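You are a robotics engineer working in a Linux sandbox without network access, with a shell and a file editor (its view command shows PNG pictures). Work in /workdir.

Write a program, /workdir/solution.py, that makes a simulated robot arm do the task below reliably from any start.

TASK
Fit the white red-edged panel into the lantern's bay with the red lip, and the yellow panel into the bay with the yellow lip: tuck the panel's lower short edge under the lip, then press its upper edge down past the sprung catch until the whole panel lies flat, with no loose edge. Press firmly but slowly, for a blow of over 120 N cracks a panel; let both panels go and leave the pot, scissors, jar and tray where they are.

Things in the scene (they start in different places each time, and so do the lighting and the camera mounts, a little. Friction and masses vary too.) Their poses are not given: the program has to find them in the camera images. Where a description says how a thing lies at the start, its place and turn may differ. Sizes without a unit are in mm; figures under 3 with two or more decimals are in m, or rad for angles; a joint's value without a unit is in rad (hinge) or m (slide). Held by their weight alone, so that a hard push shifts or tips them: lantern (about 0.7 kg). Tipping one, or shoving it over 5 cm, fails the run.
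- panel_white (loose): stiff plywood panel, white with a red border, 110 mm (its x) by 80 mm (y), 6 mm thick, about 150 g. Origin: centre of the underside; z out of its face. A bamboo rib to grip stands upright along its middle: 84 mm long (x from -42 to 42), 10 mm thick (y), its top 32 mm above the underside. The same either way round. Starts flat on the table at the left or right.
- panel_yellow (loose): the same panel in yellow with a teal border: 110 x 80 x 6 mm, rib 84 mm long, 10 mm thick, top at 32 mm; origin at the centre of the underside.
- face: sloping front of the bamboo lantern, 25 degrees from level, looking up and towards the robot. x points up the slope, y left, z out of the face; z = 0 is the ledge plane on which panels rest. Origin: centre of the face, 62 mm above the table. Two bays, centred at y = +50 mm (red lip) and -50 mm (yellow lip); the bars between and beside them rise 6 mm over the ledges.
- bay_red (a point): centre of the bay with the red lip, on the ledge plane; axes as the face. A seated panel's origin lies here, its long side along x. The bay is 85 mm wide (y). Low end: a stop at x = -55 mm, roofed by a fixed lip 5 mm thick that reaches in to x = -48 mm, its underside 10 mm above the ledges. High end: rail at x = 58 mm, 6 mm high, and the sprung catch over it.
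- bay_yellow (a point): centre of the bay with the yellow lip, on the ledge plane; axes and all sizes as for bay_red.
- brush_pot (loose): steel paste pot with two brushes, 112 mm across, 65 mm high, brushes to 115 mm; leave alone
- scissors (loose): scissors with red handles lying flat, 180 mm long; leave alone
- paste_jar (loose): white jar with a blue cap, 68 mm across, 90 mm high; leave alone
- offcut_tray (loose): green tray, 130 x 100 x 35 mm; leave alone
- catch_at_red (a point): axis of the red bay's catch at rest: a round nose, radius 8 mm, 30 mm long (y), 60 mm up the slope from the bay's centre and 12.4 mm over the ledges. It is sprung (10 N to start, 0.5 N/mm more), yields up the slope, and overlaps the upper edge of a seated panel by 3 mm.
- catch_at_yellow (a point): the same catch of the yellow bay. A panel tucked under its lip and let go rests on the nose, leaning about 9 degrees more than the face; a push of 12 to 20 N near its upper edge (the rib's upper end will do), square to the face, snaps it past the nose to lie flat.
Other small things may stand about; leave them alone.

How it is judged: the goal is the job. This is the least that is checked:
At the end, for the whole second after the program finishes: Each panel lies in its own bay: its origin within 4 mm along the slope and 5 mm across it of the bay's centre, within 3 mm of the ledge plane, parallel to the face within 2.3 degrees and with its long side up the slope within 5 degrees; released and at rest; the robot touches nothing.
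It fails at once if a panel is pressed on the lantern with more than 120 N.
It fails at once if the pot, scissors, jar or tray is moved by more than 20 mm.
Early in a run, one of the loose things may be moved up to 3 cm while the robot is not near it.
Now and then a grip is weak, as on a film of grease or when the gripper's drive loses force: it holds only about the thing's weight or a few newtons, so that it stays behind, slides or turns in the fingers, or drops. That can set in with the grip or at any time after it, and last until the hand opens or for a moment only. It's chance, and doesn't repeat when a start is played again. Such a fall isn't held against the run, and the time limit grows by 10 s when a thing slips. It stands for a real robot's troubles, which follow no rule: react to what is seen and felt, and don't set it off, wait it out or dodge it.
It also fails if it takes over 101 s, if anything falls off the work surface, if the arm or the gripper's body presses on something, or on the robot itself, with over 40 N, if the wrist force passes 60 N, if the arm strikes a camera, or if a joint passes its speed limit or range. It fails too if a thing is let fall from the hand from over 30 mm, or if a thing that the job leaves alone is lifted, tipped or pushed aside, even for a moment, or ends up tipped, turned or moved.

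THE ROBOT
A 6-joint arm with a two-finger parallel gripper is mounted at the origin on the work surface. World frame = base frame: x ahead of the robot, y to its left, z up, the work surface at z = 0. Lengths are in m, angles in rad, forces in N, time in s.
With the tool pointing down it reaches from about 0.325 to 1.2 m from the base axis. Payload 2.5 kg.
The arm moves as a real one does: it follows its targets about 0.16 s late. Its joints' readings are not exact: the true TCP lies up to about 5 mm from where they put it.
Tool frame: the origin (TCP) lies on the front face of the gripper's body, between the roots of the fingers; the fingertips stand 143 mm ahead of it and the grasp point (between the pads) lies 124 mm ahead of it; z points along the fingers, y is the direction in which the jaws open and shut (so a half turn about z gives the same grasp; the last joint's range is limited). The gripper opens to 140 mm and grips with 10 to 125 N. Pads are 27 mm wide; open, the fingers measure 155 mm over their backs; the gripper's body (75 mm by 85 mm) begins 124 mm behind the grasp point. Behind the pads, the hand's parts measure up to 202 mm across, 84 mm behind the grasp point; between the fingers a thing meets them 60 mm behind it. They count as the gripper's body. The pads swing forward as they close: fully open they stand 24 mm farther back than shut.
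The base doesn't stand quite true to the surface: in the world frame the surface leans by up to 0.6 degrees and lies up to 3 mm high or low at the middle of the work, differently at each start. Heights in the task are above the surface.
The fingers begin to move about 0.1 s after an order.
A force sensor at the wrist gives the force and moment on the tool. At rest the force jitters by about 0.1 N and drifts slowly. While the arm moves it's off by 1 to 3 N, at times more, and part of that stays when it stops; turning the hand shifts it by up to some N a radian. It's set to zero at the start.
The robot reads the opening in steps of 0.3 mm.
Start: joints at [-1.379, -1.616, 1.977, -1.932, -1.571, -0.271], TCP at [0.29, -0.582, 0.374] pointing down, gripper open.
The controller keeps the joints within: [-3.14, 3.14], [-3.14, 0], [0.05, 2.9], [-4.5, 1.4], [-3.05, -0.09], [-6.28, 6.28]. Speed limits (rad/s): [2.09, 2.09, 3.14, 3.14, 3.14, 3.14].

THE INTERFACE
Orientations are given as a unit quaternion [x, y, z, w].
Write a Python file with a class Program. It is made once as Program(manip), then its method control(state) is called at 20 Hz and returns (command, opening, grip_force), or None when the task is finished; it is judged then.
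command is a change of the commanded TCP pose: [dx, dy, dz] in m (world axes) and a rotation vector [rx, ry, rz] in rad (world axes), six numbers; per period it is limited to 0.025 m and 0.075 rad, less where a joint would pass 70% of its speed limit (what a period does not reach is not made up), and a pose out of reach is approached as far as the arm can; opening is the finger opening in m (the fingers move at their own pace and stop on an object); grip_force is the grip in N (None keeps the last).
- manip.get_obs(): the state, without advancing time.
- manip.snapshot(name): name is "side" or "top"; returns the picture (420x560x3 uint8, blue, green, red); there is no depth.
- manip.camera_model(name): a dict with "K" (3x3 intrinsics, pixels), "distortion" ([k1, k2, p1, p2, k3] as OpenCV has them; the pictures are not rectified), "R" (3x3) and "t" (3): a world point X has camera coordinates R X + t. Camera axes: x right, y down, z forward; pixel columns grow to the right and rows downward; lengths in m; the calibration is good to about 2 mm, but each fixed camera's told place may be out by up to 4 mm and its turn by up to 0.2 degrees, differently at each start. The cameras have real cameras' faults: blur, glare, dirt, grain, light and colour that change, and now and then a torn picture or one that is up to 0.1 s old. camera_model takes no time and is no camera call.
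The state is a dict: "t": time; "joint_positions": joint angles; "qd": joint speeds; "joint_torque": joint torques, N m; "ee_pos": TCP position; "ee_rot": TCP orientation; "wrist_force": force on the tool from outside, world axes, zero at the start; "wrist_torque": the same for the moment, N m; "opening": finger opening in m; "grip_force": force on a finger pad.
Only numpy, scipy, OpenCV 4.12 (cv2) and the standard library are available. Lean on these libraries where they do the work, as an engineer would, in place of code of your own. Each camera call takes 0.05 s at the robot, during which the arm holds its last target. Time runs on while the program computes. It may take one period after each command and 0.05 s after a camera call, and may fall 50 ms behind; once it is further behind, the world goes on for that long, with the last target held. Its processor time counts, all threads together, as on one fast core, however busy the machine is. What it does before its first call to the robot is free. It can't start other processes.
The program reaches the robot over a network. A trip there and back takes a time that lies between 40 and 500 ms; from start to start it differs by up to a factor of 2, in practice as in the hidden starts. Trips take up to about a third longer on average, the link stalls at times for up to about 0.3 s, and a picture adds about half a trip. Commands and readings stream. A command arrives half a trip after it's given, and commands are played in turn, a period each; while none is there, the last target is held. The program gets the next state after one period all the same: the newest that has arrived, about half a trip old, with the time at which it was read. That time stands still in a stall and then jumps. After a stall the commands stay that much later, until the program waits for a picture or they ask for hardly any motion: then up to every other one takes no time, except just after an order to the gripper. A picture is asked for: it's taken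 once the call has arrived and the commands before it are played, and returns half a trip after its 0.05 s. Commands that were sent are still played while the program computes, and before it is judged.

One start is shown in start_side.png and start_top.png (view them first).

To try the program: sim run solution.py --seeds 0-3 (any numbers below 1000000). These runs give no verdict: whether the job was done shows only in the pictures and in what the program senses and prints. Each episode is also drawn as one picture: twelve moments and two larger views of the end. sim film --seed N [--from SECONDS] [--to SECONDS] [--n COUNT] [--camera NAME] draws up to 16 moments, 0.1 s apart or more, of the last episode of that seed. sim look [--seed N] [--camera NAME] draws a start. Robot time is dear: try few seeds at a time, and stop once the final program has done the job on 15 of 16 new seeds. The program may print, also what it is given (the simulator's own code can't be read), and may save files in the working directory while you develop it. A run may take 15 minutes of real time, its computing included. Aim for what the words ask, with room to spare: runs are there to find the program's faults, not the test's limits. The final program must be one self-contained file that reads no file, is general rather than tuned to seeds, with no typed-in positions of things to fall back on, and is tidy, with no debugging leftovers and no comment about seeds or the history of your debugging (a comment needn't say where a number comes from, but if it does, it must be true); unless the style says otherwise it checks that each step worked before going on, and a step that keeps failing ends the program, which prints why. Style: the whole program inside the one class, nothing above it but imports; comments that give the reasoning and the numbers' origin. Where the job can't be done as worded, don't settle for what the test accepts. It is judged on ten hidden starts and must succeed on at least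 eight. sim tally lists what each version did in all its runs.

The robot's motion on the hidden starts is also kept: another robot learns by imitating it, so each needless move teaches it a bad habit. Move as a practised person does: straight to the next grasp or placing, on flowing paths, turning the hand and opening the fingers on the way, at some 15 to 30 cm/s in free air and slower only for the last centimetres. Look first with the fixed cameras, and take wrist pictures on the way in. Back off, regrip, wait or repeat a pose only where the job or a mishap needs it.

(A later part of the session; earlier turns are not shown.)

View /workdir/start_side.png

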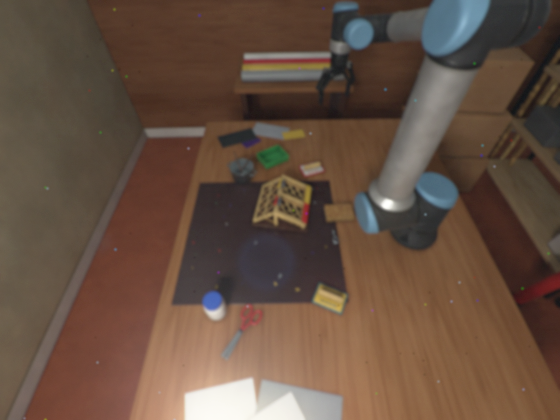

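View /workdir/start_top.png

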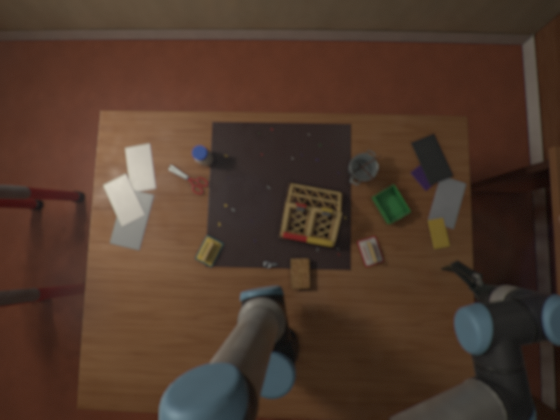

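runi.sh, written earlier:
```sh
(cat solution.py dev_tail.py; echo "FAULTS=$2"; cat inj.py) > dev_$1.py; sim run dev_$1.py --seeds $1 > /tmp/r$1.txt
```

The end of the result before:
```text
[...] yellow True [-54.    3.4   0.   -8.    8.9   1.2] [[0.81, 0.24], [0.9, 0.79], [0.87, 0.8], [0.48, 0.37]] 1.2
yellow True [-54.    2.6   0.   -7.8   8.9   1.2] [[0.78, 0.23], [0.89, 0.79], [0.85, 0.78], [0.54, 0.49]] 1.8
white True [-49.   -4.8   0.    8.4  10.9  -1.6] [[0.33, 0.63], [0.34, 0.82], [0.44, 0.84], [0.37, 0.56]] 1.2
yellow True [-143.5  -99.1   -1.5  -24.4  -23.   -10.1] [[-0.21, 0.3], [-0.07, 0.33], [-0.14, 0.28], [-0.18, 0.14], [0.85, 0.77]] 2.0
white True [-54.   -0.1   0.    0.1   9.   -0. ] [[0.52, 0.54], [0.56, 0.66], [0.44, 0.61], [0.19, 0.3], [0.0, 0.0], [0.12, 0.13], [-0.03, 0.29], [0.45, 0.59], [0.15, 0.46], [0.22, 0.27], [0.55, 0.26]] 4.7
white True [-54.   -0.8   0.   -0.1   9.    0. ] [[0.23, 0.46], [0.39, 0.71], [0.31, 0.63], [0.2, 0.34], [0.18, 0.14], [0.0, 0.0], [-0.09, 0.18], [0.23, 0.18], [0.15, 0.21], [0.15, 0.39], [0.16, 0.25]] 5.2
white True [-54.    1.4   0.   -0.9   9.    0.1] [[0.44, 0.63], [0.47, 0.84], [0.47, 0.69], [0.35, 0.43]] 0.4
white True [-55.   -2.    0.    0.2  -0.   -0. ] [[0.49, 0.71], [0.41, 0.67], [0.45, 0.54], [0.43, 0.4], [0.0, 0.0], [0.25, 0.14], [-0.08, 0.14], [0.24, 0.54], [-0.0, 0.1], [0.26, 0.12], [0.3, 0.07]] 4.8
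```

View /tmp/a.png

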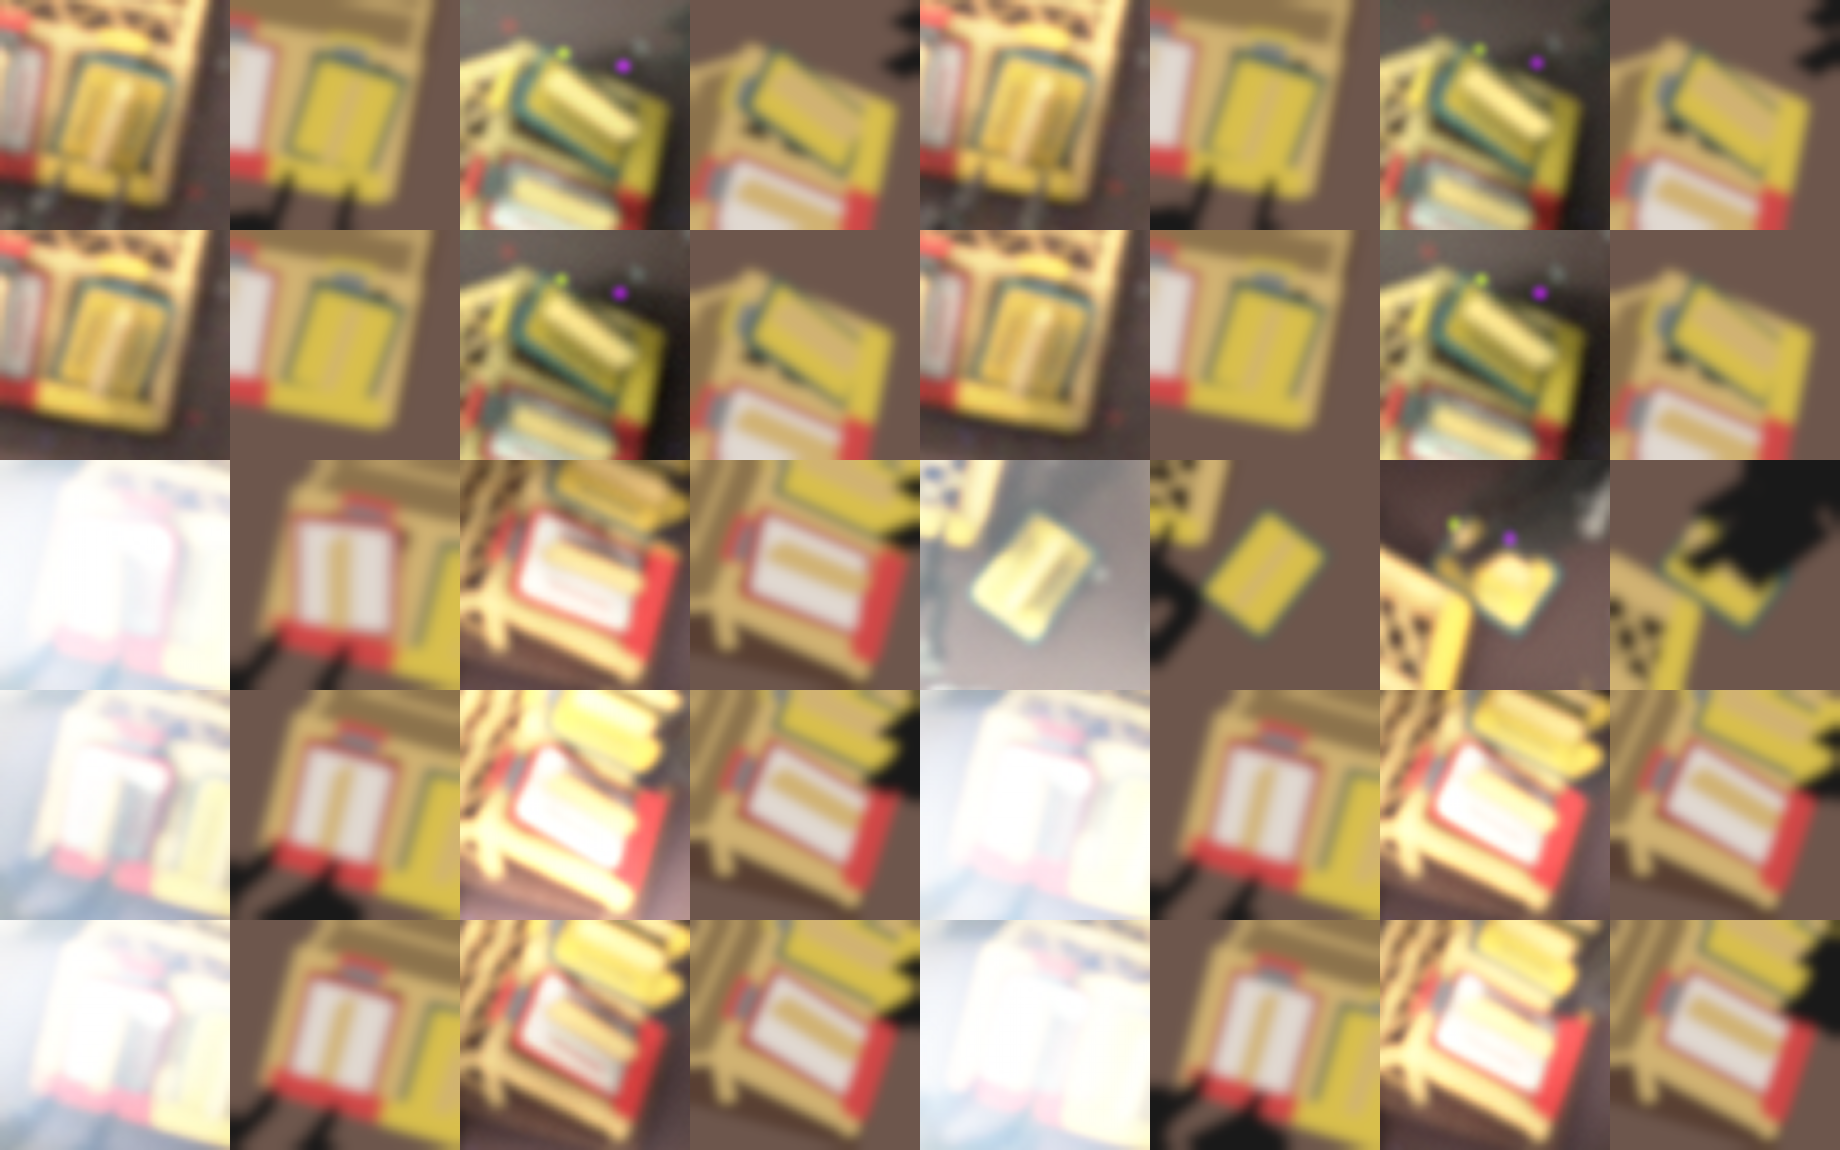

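```bash
cd /workdir; sh runi.sh 13 "[('drop','carry',.05),('none',)]" & sh runi.sh 14 "[('none',),('drop','carry',.10)]"; wait; cat /tmp/r13.txt /tmp/r14.txt | grep -v 'lantern True' | cut -c1-230
```

```bash
cd /workdir; sed -n '1,75p;375,2000p' solution.py | head -c 29000
```

```text
seed 13: ran (43.98 s, 5.64 s of it while the program computed)
  peaks (forces smoothed over 0.04 s; joint_speed as a share of its limit): {'wrist_N': 15.18, 'joint_speed': 0.45}
  printed:
    0.6    white [ 443.3 -214.5    0.   142.8   -0.     0. ] [[0.87, 0.92]]
    0.6    yellow [295.2 351.9   0.  120.3  -0.    0. ] [[0.81, 0.88]]
    4.6    white [ 443.2 -214.5    0.   142.9   -0.     0. ] [[0.69, 0.93]]
    8.3 INJECT ('drop', 'carry', 0.05)
    The white panel, try 1: the grip gave way over the bay.
    9.1 let go 0.000303 0.0
    11.3    white [-48.4 -26.7   3.4   9.9   9.4  -8.2] [[0.07, -0.17], [0.15, -0.06], [0.14, 0.01], [0.43, 0.35], [0.0, 0.0], [0.49, 0.45], [0.0, 0.0], [0.79, 0.9]]
    17.5 held white True [ 0.4 -2.3 -0.5 -0.1 -0.1  0.1] [[0.83, 0.93], [0.84, 0.93]]
    20.1     creep True cmd -2.6 meas -0.6
    20.1 land ('white', 0.0) 8.091204120378446e-05
    21.8     creep True cmd -55.2 meas -54.3
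    25.0     creep True cmd -1.3 meas -0.1
    27.9    white [-55.    0.5   0.    0.1  -0.    0. ] [[0.91, 0.92], [0.82, 0.66], [0.83, 0.51], [0.77, 0.29]]
    27.9    yellow [309.6 331.1   0.  120.6  -0.    0. ] [[-0.03, -0.22], [0.77, 0.88]]
    33.6 held yellow True [-5.4  0.1  0.8  0.1 -0.1  0. ] [[0.84, 0.95], [0.85, 0.95]]
    35.9     creep True cmd -2.2 meas -0.1
    35.9 land ('yellow', 0.0) 0.0003929510490792293
    37.4     creep True cmd -55.2 meas -53.2
    40.0     creep True cmd -0.4 meas 0.7
    42.1    yellow [-55.   -0.7   0.    0.5  -0.    0. ] [[0.78, 0.9], [0.72, 0.71], [0.8, 0.66], [0.7, 0.52]]
    Both panels are seated.
    /workdir/logs/1799218821827008833.pkl
seed 13 drawn, picture: /workdir/pics/film_32_13.png
1 run
seed 14: ran (40.96 s, 11.28 s of it while the program computed)
  peaks (forces smoothed over 0.04 s; joint_speed as a share of its limit): {'wrist_N': 15.08, 'joint_speed': 0.51}
  printed:
    0.6    white [393.2 365.2   0.   81.9  -0.    0. ] [[0.92, 0.81]]
    0.6    yellow [ 495.5 -239.3    0.    48.6   -0.     0. ] [[0.91, 0.84]]
    4.3    yellow [ 495.  -240.     0.    49.6   -0.     0. ] [[0.78, 0.85]]
    8.9 held yellow True [-1.  -1.1 -0.3 -0.1 -0.  -0. ] [[0.91, 0.93], [0.9, 0.93]]
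    11.5     creep True cmd -3.5 meas -1.6
    11.5 land ('yellow', 0.0) -0.0006013901875188347
    13.5     creep True cmd -58.3 meas -56.4
    15.9     creep True cmd -0.7 meas 0.5
    19.0    yellow [-55.    1.1  -0.    0.1  -0.    0. ] [[0.87, 0.85], [0.89, 0.63], [0.89, 0.63], [0.68, 0.53]]
    19.0    white [392.9 365.8   0.   82.   -0.    0. ] [[0.87, 0.93]]
    22.8 INJECT ('drop', 'carry', 0.1)
    The white panel, try 1: the grip gave way over the bay.
    23.8 let go 0.0 0.0
    26.0    white NOT SEEN [[0.41, 0.4], [0.31, 0.26], [0.33, 0.26], [0.39, 0.24], [0.3, 0.53], [0.11, 0.01], [0.43, 0.47], [0.36, 0.53], [0.4, 0.44]]
    28.5    white NOT SEEN [[0.41, 0.35], [0.3, 0.24], [0.33, 0.23], [0.4, 0.2], [0.28, 0.52], [0.13, -0.01], [0.0, 0.0], [0.42, 0.46], [0.32, 0.51], [0.39, 0.41], [0.48, 0.13]]
    34.1    white NOT SEEN [[0.4, 0.39], [0.32, 0.27], [0.34, 0.28], [0.38, 0.24], [0.28, 0.53], [-0.07, 0.1], [0.38, 0.39], [0.46, 0.53], [0.36, 0.54], [0.4, 0.43]]
    37.2    white NOT SEEN [[0.41, 0.39], [0.31, 0.26], [0.34, 0.26], [0.39, 0.23], [0.26, 0.61], [0.64], [-0.09, 0.06], [0.23, 0.36], [0.44, 0.56], [0.33, 0.53], [0.39, 0.4]]
    Stopping: can't find the lantern and the panels lying rib up.
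    /workdir/logs/1799218821820950140.pkl
seed 14 drawn, picture: /workdir/pics/film_31_14.png
1 run
```

```text
from itertools import product

import cv2
import numpy as np
from numpy.linalg import inv, norm
from scipy.interpolate import BPoly, interp1d
from scipy.spatial.transform import Rotation, Slerp


class Program:
    """Fits the two panels into the lantern's bays.

    A pixel is 4 mm, cameras and arm disagree by several mm, and a bay leaves 2.5 mm of
    play. So poses come from fitting drawn models to both pictures, and the held panel is
    measured once more just over its bay, where the errors of cameras, arm and grasp cancel.
    The ledge, the stop and the seat are then found by touch, without letting go of the rib.
    """

    DT = 0.05
    SLOPE = np.radians(25)
    FACE_HEIGHT = 0.062
    BAY_Y = {"white": 0.05, "yellow": -0.05}

    # The held panel's place in its bay is (x, y, z, tilt) of its lower edge's underside.
    # At 15 degrees the upper end passes 6 mm over the nose while the lower edge lands 8 mm
    # short of the lip; at 12.5 degrees the edge has 2 mm of headroom under the lip.
    HOVER = np.array([-0.028, 0, 0.020, np.radians(15)])
    LAND_X = -0.040
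    TUCK_TILT = np.radians(12.5)
    STOP_X = -0.055 + 0.006 * np.sin(TUCK_TILT)     # the edge's upper corner meets the stop first

    OPEN = 0.040        # 15 mm on each side of the rib, yet within the panel's outline
    GRIP = 60.0         # measured: the rib doesn't turn under the forces of seating
    TRIES = 5           # for each panel

    # Which of x, y, z, yaw, rise and roll a lying panel's fit may change.
    IN_BAY, FLAT, LOOSE = [1, 3], [0, 1, 3], [0, 1, 2, 3, 4, 5]

    BLUR = 1.4          # pixels; measured, about the same in both cameras
    LIKE = 0.56         # likeness from which a fitted model counts as seen
    # Rough colours (blue, green, red), used to search for things and to recognise them.
    BAMBOO = (0.45, 0.70, 0.82)
    COLOURS = {
        "ground": (0.30, 0.34, 0.43), "hand": (0.1, 0.1, 0.1), "board": (0.2, 0.25, 0.35),
        "back": (0.30, 0.45, 0.55), "inside": (0.1, 0.12, 0.17),
        "nose": (0.5, 0.5, 0.5), "red lip": (0.28, 0.28, 0.82), "yellow lip": (0.3, 0.75, 0.85),
        "white": (0.82, 0.85, 0.88), "white border": (0.2, 0.2, 0.7),
        "yellow": (0.3, 0.75, 0.85), "yellow border": (0.35, 0.35, 0.1),
    }

    class Mishap(Exception):
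        """A step didn't work; the panel has to be found and taken again."""

    def __init__(self, manip):
        cv2.setNumThreads(1)
        self.manip = manip
        self.TIPS = self.pose(z=0.142)  # fingertips in the tool's frame, a little open
        self.paints = {"ground": 0, "hand": 1}
        self.body, self.lips, self.noses = self.lantern_models()
        self.models = {name: self.panel_model(name) for name in self.BAY_Y}
        self.palette = np.array([self.COLOURS.get(p.split("/")[0], self.BAMBOO) for p in self.paints],
                                np.float32) ** 2.2
        self.cameras = {c: manip.camera_model(c) for c in ("top", "side")}
        self.camera_fix = {c: np.eye(4) for c in self.cameras}
        self.face = None                # pose of the lantern's face
        self.panels = {}                # poses of the panels that lie somewhere
        self.tries = dict.fromkeys(self.BAY_Y, 0)
        self.in_hand = None             # pose of the tool in the held panel's frame
        self.aside = None               # how far left of the arm's readings the cameras see the hand
        self.state = self.target = self.home = self.rest = None
        self.readings = []
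        self.opening, self.grip = 0.14, self.GRIP
        self.steps = self.job()

    def control(self, state):
                drawn = (self.draw(view, scene, window) @ self.palette) ** (1 / 2.2)
                crop = np.array([[1, 0, -window[0]], [0, 1, -window[1]], [0, 0, 1]])
                template = detail(drawn, crop @ P @ centre, -r, r, -r, r)
                score = cv2.matchTemplate(picture, template / norm(template), cv2.TM_CCORR)
                # The cameras may disagree by a cell or so.
                scores[i] = scores[i] + score + cv2.dilate(score, np.ones((3, 3)))
        best, turn = np.max(scores, 0), np.argmax(scores, 0)
        peaks = zip(*np.nonzero(best == cv2.dilate(best, np.ones((9, 9)))))
        return sorted(((best[i, j], x0 + j * cell, y0 + i * cell, yaws[turn[i, j]]) for i, j in peaks),
                      reverse=True)[:3]

    # ----------------------------------------------------------------- seeing

    def look(self):
        views = []
        for camera, model in self.cameras.items():
            K = model["K"]
            image = cv2.undistort(self.manip.snapshot(camera), K, model["distortion"])
            views.append({"camera": camera, "image": image.astype(np.float32) / 255,
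                          "f": K[0, 0], "P": K @ np.c_[model["R"], model["t"]]})
        self.state = self.manip.get_obs()
        return views

    def scene(self, face, panels, held=None, hand=None):
        """Everything that is modelled, from back to front."""
        scene = [(T, self.models[name]) for name, T in panels.items() if not self.on_lantern(T)]
        scene.append((face, self.body))
        for name, T in panels.items():
            if self.on_lantern(T):
                # The bars hide a panel's sides as far as it is sunk between them.
                corners, paints, diameters = self.models[name]
                on_face = inv(face) @ T
                x, _, z = np.moveaxis(corners @ on_face[:3, :3].T + on_face[:3, 3], -1, 0)
                sunk = np.clip(0.006 - z, 0, 0.006) * (corners[..., 2] == 0)
                scene.append((T, (corners + sunk[..., None] * (0, 0, 1), paints, diameters)))
                if (z[x < -0.04] < 0.004).any():
                    scene.append((face, self.lips))
                if (z[x > 0.05] < 0.008).any():
                    scene.append((face, self.noses))
        return scene + ([held] if held else []) + [hand or self.hand()]

    def hand(self):
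        return self.tool(), self.hand_model(self.state["opening"])

    def see_lantern(self, views, held=None):
        """Updates the lantern's pose, and makes the cameras agree on it. True if seen."""
        hand = self.hand()

        def riding(face):
            # Panels on the lantern move with it.
            return {name: face @ inv(self.face) @ T if self.on_lantern(T) else T
                    for name, T in self.panels.items()}

        def build(x):
            face = self.face_pose(*x)
            return self.scene(face, riding(face), held, hand), (face, self.body)

        def fit(start):
            fits = [self.fit([view], build, np.array(start), [0.0013, 0.0013, 0.013], 1, 0.03, 10)
                    for view in views]
            return {view["camera"]: x for view, (x, like) in zip(views, fits) if like[0] > self.LIKE - 0.1}

        seen = {} if self.face is None else fit(self.parts_of(self.face)[[0, 1, 3]])
        if len(seen) < 2:
            # The face looks towards the robot, within its reach.
            found = fit(self.search(views, self.pose(z=self.FACE_HEIGHT), (0.4, 0.8, -0.27, 0.27),
                                    [(self.pose(rise=self.SLOPE), self.body)],
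                                    np.radians(np.arange(-36, 37, 12)))[0][1:])
            seen = max(seen, found, key=len)
        if len(seen) < (2 if self.face is None else 1):
            return False
        face = self.face_pose(*np.mean(list(seen.values()), 0))
        self.panels, self.face = riding(face), face
        for camera, x in seen.items():
            self.camera_fix[camera] = self.camera_fix[camera] @ self.face_pose(*x) @ inv(face)
        return True

    def fit_panel(self, views, name, T, free):
        """Fits a lying panel from the pose T, moving it about its -x edge: (likeness, pose)."""
        hand, edge = self.hand(), self.pose(0.055)

        def placed(x):
            change = np.zeros(6)
            change[free] = x
            return T @ inv(edge) @ self.pose(*change) @ edge

        def build(x):
            return (self.scene(self.face, {**self.panels, name: placed(x)}, hand=hand),
                    (placed(x), self.models[name]))

        step = np.array([0.0013] * 3 + [0.02] * 3)[free]
        spread = np.array([0.02, 0.02, 0.01, 0.3, 0.15, 0.1])[free]
        x, like = self.fit(views, build, np.zeros(len(free)), step, spread, 0.15, 10)
        if free is self.FLAT and like.min() < self.LIKE - 0.1 and like.max() > self.LIKE:
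            # On the table one camera is enough, if the other is blocked or dazzled.
            x, like = self.fit([views[like.argmax()]], build, x, step, spread, 0.15, 6)
            return 0.85 * like[0], placed(x)
        # A camera whose view the hand blocks has no say.
        return like.sum() / max(1, np.count_nonzero(like)), placed(x)

    def search_panel(self, views, name, base, area):
        """The likeliest poses of a panel lying flat on the plane `base`, as (score, pose)."""
        top = self.pose(z=0.006)
        found = self.search(views, base @ top, area, [(inv(top), self.models[name])],
                            np.radians(np.arange(0, 180, 18)))
        return [(score, base @ self.pose(x, y, yaw=yaw)) for score, x, y, yaw in found]

    def propped(self, views, name, T):
        """Of the heights and tilts that look like T from the top camera, the one most like both pictures."""
        P, hand = self.camera_matrix(views[0]), self.hand()
        ray = -inv(P[:, :3]) @ P[:, 3] - T[:3, 3]
        ray /= ray @ T[:3, 2]
        poses = [self.pose(*(ray * z)) @ T @ self.pose(rise=rise, roll=roll) for z, rise, roll
                 in product((-0.008, 0.002, 0.012, 0.024), (-0.22, 0, 0.22), (-0.25, 0, 0.25))]
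        return max(poses, key=lambda T: sum(
            self.likeness(view, self.scene(self.face, {**self.panels, name: T}, hand=hand), (T, self.models[name]))
            for view in views))

    def places_for(self, views, name):
        """Rounds of (pose, freedoms) to try for a panel, from the likeliest to the least likely."""
        def on_table(*areas):
            found = sorted((f for area in areas for f in self.search_panel(views, name, np.eye(4), area)),
                           key=lambda f: -f[0])
            return [(T, self.FLAT) for score, T in found[:3] if score >= 0.75 * found[0][0]]

        last = self.panels.get(name)
        if last is not None and not self.on_lantern(last):
            x, y, _, yaw, _, _ = self.parts_of(last)
            yield [(self.pose(x, y, yaw=yaw), self.FLAT)]
            yield on_table((x - 0.05, x + 0.05, y - 0.05, y + 0.05))
        elif self.tries[name]:
            # Seated; tucked in and resting on the nose; or farther up, on top of the nose.
            yield [(self.bay(name) @ self.edge_pose((x, 0, 0, np.radians(tilt))), self.IN_BAY)
                   for x, tilt in ((-0.055, 0), (-0.054, 9), (-0.049, 11), (-0.043, 11.5))]
        # A template's perspective holds over one half of the table.
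        flat = on_table((0.25, 0.75, -0.55, 0), (0.25, 0.75, 0, 0.55))
        yield flat
        if self.tries[name]:
            # It may have fallen askew onto the lantern, or lean against it.
            askew = self.search_panel(views[:1], name, self.face @ self.pose(z=0.016), (-0.09, 0.06, -0.12, 0.12))
            leaning = [self.pose(z=0.016) @ T for T, _ in flat if self.gap(T) < -0.001]
            for T in [T for _, T in askew] + leaning:
                yield [(self.propped(views, name, T), self.LOOSE)]

    def see_panel(self, views, name):
        """Updates the pose of a panel that lies somewhere, rib up. True if seen."""
        felt_seated = name in self.panels and self.seated(name, self.panels[name])
        best = (0.0, None)
        for starts in self.places_for(views, name):
            for start, free in starts:
                like, T = self.fit_panel(views, name, start, free)
                # Where the pictures can hardly tell, the simpler pose and what was felt decide.
                like += 0.07 * (free is self.IN_BAY) - 0.03 * (free is self.LOOSE)
                like += 0.05 * (felt_seated and self.seated(name, T))
                if like > best[0]:
                    best = like, T
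            if best[0] > self.LIKE + (0 if felt_seated else 0.12):
                break
        if best[0] > self.LIKE:
            self.panels[name] = best[1]
        return best[0] > self.LIKE

    def see_held(self, views, name):
        """Measures how the panel sits in the hand, as the cameras see it. True if seen."""
        tool, model = self.tool(), self.models[name]
        expected = tool @ inv(self.in_hand)
        hand = self.hand_model(self.state["opening"])
        if not self.see_lantern(views, (expected, model)):
            return False
        # The pads fix yaw and roll, but a slip can turn the rib about the grasp point.
        pivot = self.pose(z=0.024)

        def placed(x):
            return expected @ pivot @ self.pose(*x) @ inv(pivot)

        def build(x):
            hand_pose = expected @ self.pose(0, x[1]) @ self.in_hand
            return (self.scene(self.face, self.panels, (placed(x), model), (hand_pose, hand)),
                    (placed(x), model))

        # Once measured, the sideways offset of the hand is known to about 1.5 mm.
        known = self.aside is not None
        ys = [0] if known else [-0.006, -0.002, 0.002, 0.006]

        def fit(start, turn):
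            spread = np.array([0.01, 0.0015 if known else 0.008, 0.008, 0.01, turn, 0.01])
            return self.fit(views, build, np.array(start, float), [0.0013] * 3 + [0.025] * 3, spread, 0.03, 10)

        # The fit reaches about 6 mm, so it starts from the best of a grid: first one
        # for a sound grip, then if need be one for a panel that has slid or turned.
        fits = []
        for grid in (product([0], ys, [-0.006, 0, 0.006], [0], [0], [0]),
                     product([-0.015, 0, 0.015], [0], [-0.01, 0], [0], np.linspace(-0.45, 0.45, 7), [0])):
            fits.append(fit(max(grid, key=lambda x: sum(self.likeness(v, *build(x)) for v in views)), 0.25))
            if fits[-1][1].min() > self.LIKE + 0.1:
                break
        x, like = max(fits, key=lambda f: f[1].sum())
        if like.mean() < self.LIKE or like.min() < 0.25:
            return False
        if abs(x[4]) < np.radians(2.5):
            # So small a turn is the measurement's noise rather than a slip.
            x = fit(x * (1, not known, 1, 0, 0, 0), 0.01)[0]
        self.aside = (self.aside or 0) + x[1]
        self.in_hand = inv(placed(x)) @ tool
        return True

    def in_bay(self, name, T):
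        """A panel's x, y, z, yaw, tilt and roll in its bay, taken at its lower edge."""
        T = inv(self.bay(name)) @ T
        if T[0, 0] < 0:
            T = T @ self.pose(yaw=np.pi)
        return self.parts_of(T @ self.pose(-0.055))

    @staticmethod
    def on_lantern(T):
        return T[2, 3] >= 0.02

    def bay(self, name):
        return self.face @ self.pose(y=self.BAY_Y[name])

    def between_bars(self, name, T):
        """Whether a lying panel has its lower edge on the ledges of its own bay."""
        x, y, z, yaw, tilt, roll = self.in_bay(name, T)
        return (-0.060 < x < -0.035 and abs(y) < 0.0045 and abs(z) < 0.0045
                and abs(yaw) < 0.07 and abs(roll) < 0.05 and tilt < 0.28)

    def seated(self, name, T):
        # Resting on the nose it would lean by 9 degrees; nothing holds it in between.
        x, _, _, _, tilt, _ = self.in_bay(name, T)
        return self.between_bars(name, T) and x < -0.051 and abs(tilt) < np.radians(4.5)

    def unseated(self):
        return [name for name, T in self.panels.items() if not self.seated(name, T)]

    def gap(self, T, size=(0.055, 0.04)):
        """The least height of a panel's underside over the table or the lantern's hull."""
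        grid = np.mgrid[-1:1:9j, -1:1:5j, 0:1].reshape(3, -1).T * (*size, 0)
        level = self.face @ self.pose(rise=-self.SLOPE)
        x, y, z = ((grid @ T[:3, :3].T + T[:3, 3] - level[:3, 3]) @ level[:3, :3]).T
        # The hull has 20 mm to spare at its sides. Lips, catches and ribs stand out of the face.
        proud = np.where(x < -0.047, 0.015, np.where(x > 0.025, 0.021, 0.006))
        for other in filter(self.on_lantern, self.panels.values()):
            _, across, height, _ = (inv(self.face) @ other)[:, 3]
            proud = np.where(np.abs(y - across) < 0.02, height + 0.032, proud)
        roof = np.minimum(x * np.tan(self.SLOPE) + proud / np.cos(self.SLOPE), 0.06)
        over = (np.abs(y) < 0.128) & (x > -0.087) & (x < 0.173)
        return (z - np.where(over, roof, -self.FACE_HEIGHT)).min()

    # ----------------------------------------------------------------- moving

    def tool(self):
        T = np.eye(4)
        T[:3, :3] = Rotation.from_quat(self.state["ee_rot"]).as_matrix()
        T[:3, 3] = self.state["ee_pos"]
        return T

    def force(self, readings=2):
        return np.mean([state["wrist_force"] for state in self.readings[-readings:]], 0)

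    @staticmethod
    def turn_between(A, B):
        return Rotation.from_matrix(B[:3, :3] @ A[:3, :3].T).as_rotvec()

    def send(self, T):
        command = np.r_[T[:3, 3] - self.target[:3, 3], self.turn_between(self.target, T)]
        self.target = T
        yield command, self.opening, self.grip

    def hold(self, seconds, until=lambda: False):
        for _ in range(round(seconds / self.DT)):
            if until():
                break
            yield from self.send(self.target)

    def curve(self, start, goal, leave=(0, 0, 0), arrive=(0, 0, 0)):
        """Poses along an arc that sets out along `leave` and comes in from `arrive`."""
        a, b = start[:3, 3], goal[:3, 3]
        u = np.linspace(0, 1, 80)

        def bezier(*points):
            return BPoly(np.array(points, float)[:, None], [0, 1])(u)

        poses = np.tile(np.eye(4), (len(u), 1, 1))
        poses[:, :3, 3] = bezier(a, a + np.multiply(leave, 0.6), a + leave,
                                 b + arrive, b + np.multiply(arrive, 0.6), b)
        # The hand turns in step with the crossing, not while it rises or comes down.
        turns = np.outer(bezier(0, 0, 0, 1, 1, 1), self.turn_between(start, goal))
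        poses[:, :3, :3] = Rotation.from_rotvec(turns).as_matrix() @ start[:3, :3]
        return poses

    def follow(self, poses, speed=0.28, brake=0.4, stop=lambda: False):
        """Runs along tool poses, speeding up and braking evenly. False if `stop` ended it."""
        turns = Rotation.from_matrix(poses[:, :3, :3])
        # A radian counts as 0.24 m, which keeps turns under the controller's 1.5 rad/s.
        lengths = np.maximum(norm(np.diff(poses[:, :3, 3], axis=0), axis=1),
                             0.24 * (turns[1:] * turns[:-1].inv()).magnitude())
        s = np.r_[0, np.cumsum(lengths + 1e-9)]
        place, turn = interp1d(s, poses[:, :3, 3], axis=0), Slerp(s, turns)
        done = v = 0.0
        while done < s[-1]:
            if stop():
                return False
            v = min(speed, v + 0.6 * self.DT, np.sqrt(2 * brake * (s[-1] - done)))
            done = min(s[-1], done + v * self.DT)
            T = np.eye(4)
            T[:3, :3], T[:3, 3] = turn(done).as_matrix(), place(done)
            yield from self.send(T)
        return True

    def headroom(self, tool):
        """The same for the tips of the half-open fingers."""
        return self.gap(self.pose(*(tool @ self.TIPS)[:3, 3]), (0.03, 0.03))

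    def route(self, goal, arrive=0.02):
        """The empty hand's path: out and in along the fingers, and over the lantern if need be."""
        start = self.target
        out = -start[:3, 2] * (0.09 if self.headroom(start) < 0.03 else 0.0)
        for lift in np.arange(0, 0.2, 0.02):
            tips = self.curve(start @ self.TIPS, goal @ self.TIPS,
                              out + (0, 0, lift), -arrive * goal[:3, 2] + (0, 0, lift))
            poses = tips @ inv(self.TIPS)
            between = np.minimum(norm(tips[:, :2, 3] - tips[0, :2, 3], axis=1),
                                 norm(tips[:, :2, 3] - tips[-1, :2, 3], axis=1)) > 0.045
            if all(self.headroom(T) > 0.02 for T in poses[between][::3]):
                break
        return poses

    def creep(self, pose_at, measure, start, end, rate, lead, felt):
        """Lowers a coordinate from `start` to `end` until `felt`. Returns (was it felt, last value).

        Readings are some 0.4 s behind the commands. A command is never more than `lead` ahead
        of the last reading, which bounds the force whatever the network does.
        """
        value, idle = start, 0.0
        while not felt():
            if idle > 1.0:
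                return False, value
            wanted = min(value, max(end, value - rate * self.DT, measure() - lead(value)))
            idle = idle + self.DT if value - wanted < 0.02 * rate * self.DT else 0.0
            value = wanted
            yield from self.send(pose_at(value))
        return True, value

    # --------------------------------------------------------------- handling

    def empty(self):
        # The pads yield: the 10 mm rib reads about 6 mm in a firm grip.
        return self.state["opening"] < 0.003

    def weak(self, share=0.3):
        return self.state["grip_force"] < share * self.GRIP

    def grasp_for(self, name):
        """The tool's pose in the lying panel's frame, and that panel's pose, +x going up the slope."""
        hover = self.bay(name) @ self.edge_pose(self.HOVER)
        # Over the bay the hand leans towards the robot. If that would bring the wrist, 0.34 m
        # behind the grasp point, within 0.30 m of the base, the rib is taken at a slant.
        for slant in np.radians(np.arange(0, 15, 2)):
            wrist = hover @ self.pose(z=0.035, rise=-slant) @ self.pose(z=0.34)
            if norm(wrist[:2, 3]) > 0.30:
                break
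        # Fingertips 11 mm over the plywood, for the errors in height. A little above the
        # rib's middle, the panel's weight has only a short lever both level and tilted.
        tips = self.pose(0.006, 0, 0.017 + 0.0135 * np.sin(slant), rise=-slant)
        options = [(tips @ self.pose(z=0.142, yaw=a, roll=np.pi), self.panels[name] @ self.pose(yaw=b))
                   for a in (0, np.pi) for b in (0, np.pi)]
        return min(options, key=lambda o: norm(self.turn_between(self.target, o[1] @ o[0]))
                   + 3 * norm(self.turn_between(o[1], hover)))

    def edge_pose(self, edge):
        x, y, z, tilt = edge
        return self.pose(x, y, z, rise=tilt) @ self.pose(0.055)

    def lookout(self, name):
        """A pose on the way to the grasp from which the side camera sees the panel."""
        in_hand, panel = self.grasp_for(name)
        back = self.pose(y=-0.03, z=0.11) if not self.on_lantern(panel) else self.pose(-0.03, z=0.07)
        return back @ panel @ in_hand

    def release(self):
        self.opening = self.OPEN
        yield from self.hold(1.5, lambda: self.state["opening"] > 0.02)
        self.grip = self.GRIP

    def take(self, name):
        self.in_hand, panel = self.grasp_for(name)
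        if panel[2, 2] < np.cos(np.radians(45)):
            raise self.Mishap("it lies too steeply to be taken")
        grasp, aside = panel @ self.in_hand, self.aside or 0.0
        if self.on_lantern(panel):
            # Between the bars, the fingers must close without pushing the panel sideways.
            grasp = self.pose(*(-aside * self.face[:3, 1])) @ grasp
        self.in_hand = self.pose(y=-aside) @ self.in_hand
        rest = self.force()

        def blocked():
            return (self.force(1) - rest) @ grasp[:3, 2] < -14

        if not (yield from self.follow(self.route(grasp, 0.05), brake=0.12, stop=blocked)):
            raise self.Mishap("the fingers met something on the way down")
        yield from self.close()
        del self.panels[name]
        return grasp @ inv(self.in_hand)

    def close(self):
        self.opening = 0.0
        yield from self.hold(2.0, lambda: self.state["opening"] < 0.012)
        yield from self.hold(0.15, lambda: self.empty())
        if self.empty():
            raise self.Mishap("the fingers closed on nothing")

    def carry(self, name, panel):
        """Takes the panel to just over its bay, no higher than needed in case it drops."""
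        hover = self.bay(name) @ self.edge_pose(self.HOVER)
        if self.on_lantern(panel):
            # It may be under a lip: draw it out along its own plane first.
            out = self.face[:3, 0] - panel[:3, 2] * (self.face[:3, 0] @ panel[:3, 2])
            panel = self.pose(*(0.012 * out + 0.001 * panel[:3, 2])) @ panel
            yield from self.follow(self.curve(self.target, panel @ self.in_hand), 0.04)
        lifts = [(a, b) for a in np.arange(0.09, 0.26, 0.03) for b in np.arange(0.02, 0.12, 0.02)]
        for leave, arrive in sorted(lifts, key=sum):
            leave -= panel[2, 3]
            poses = self.curve(panel, hover, leave * panel[:3, 2], arrive * self.face[:3, 2])
            near_ends = [min(norm(T[:3, 3] - panel[:3, 3]), norm(T[:3, 3] - hover[:3, 3])) for T in poses]
            if all(self.gap(T) > min(0.02, 0.3 * d - 0.005)
                   for T, d in zip(poses[::3], near_ends[::3]) if d > 0.02):
                break
        start, rest = self.target, self.force()

        def barely_lifted():
            return norm(self.target[:3, 3] - start[:3, 3]) < 0.025

        def trouble():
            return self.empty() or norm(self.force() - rest) > 25 or (self.weak(0.8) and barely_lifted())

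        for _ in range(self.TRIES):
            if (yield from self.follow(poses @ self.in_hand, stop=trouble)):
                return
            if self.empty() or not barely_lifted():
                break
            # The grip went weak with the panel still on its place: take it afresh.
            self.opening = self.OPEN
            yield from self.follow(self.curve(self.target, start), 0.08)
            yield from self.release()
            yield from self.close()
        raise self.Mishap("it slipped out of the fingers" if self.empty() else "it couldn't be carried")

    def put_down(self):
        """Lowers a badly held panel onto what is under it; a light grip lets it settle."""
        self.grip = 10.0
        yield from self.hold(0.4)
        start, rest = self.target, self.force(4)
        fall = max(0.0, self.gap(start @ inv(self.in_hand))) + 0.010
        yield from self.creep(lambda z: self.pose(z=z) @ start, lambda: self.tool()[2, 3] - start[2, 3],
                              0.0, -fall, 0.03, lambda _: 0.006,
                              lambda: self.force()[2] - rest[2] > 5 or self.empty())

    def tool_at(self, name, *edge):
        """The tool's pose that puts the held panel's lower edge at (x, y, z, tilt) in its bay."""
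        return self.bay(name) @ self.edge_pose(edge) @ self.in_hand

    def edge(self, name):
        """Where the arm's readings put the held panel's lower edge."""
        return self.in_bay(name, self.tool() @ inv(self.in_hand))

    def shift(self, name, *edge):
        yield from self.follow(self.curve(self.target, self.tool_at(name, *edge)), 0.05, 0.2)

    def felt(self):
        """The force on the held panel along the face's axes."""
        if self.empty() or self.weak():
            raise self.Mishap("the grip gave way in the bay")
        return (self.force() - self.rest) @ self.face[:3, :3]

    def aim(self, name):
        """Over the bay, measures the held panel and the lantern in the same pictures."""
        yield from self.hold(0.35)
        if self.empty() or self.weak():
            raise self.Mishap("the grip gave way over the bay")
        if not any(self.see_held(self.look(), name) for _ in range(2)):
            raise self.Mishap("it wasn't seen in the hand")
        # The fingers need the rib between them, and the arm can't lean much farther.
        tips = (self.in_hand @ self.TIPS)[:, 3]
        if abs(tips[0]) > 0.03 or tips[2] > 0.028 or not -0.14 < np.arcsin(-self.in_hand[0, 2]) < 0.4:
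            raise self.Mishap("it has slipped in the fingers")
        # The sensor's offset changes with every quick move, so its zero is taken here.
        yield from self.hold(0.1)
        self.rest = self.force(2)
        x, y = self.edge(name)[:2]
        if x < self.LAND_X or np.hypot(x - self.HOVER[0], y) > 0.015:
            # The lantern has been moved: come over the bay before going down.
            yield from self.shift(name, *self.HOVER)

    def land(self, name, y):
        """Lowers the edge until it touches, and returns its height."""
        x, tilt = self.LAND_X, self.HOVER[3]
        yield from self.shift(name, x, y, 0.008, tilt)
        touched, _ = yield from self.creep(
            lambda z: self.tool_at(name, x, y, z, tilt), lambda: self.edge(name)[2], 0.008, -0.008, 0.02,
            lambda z: 0.006
```

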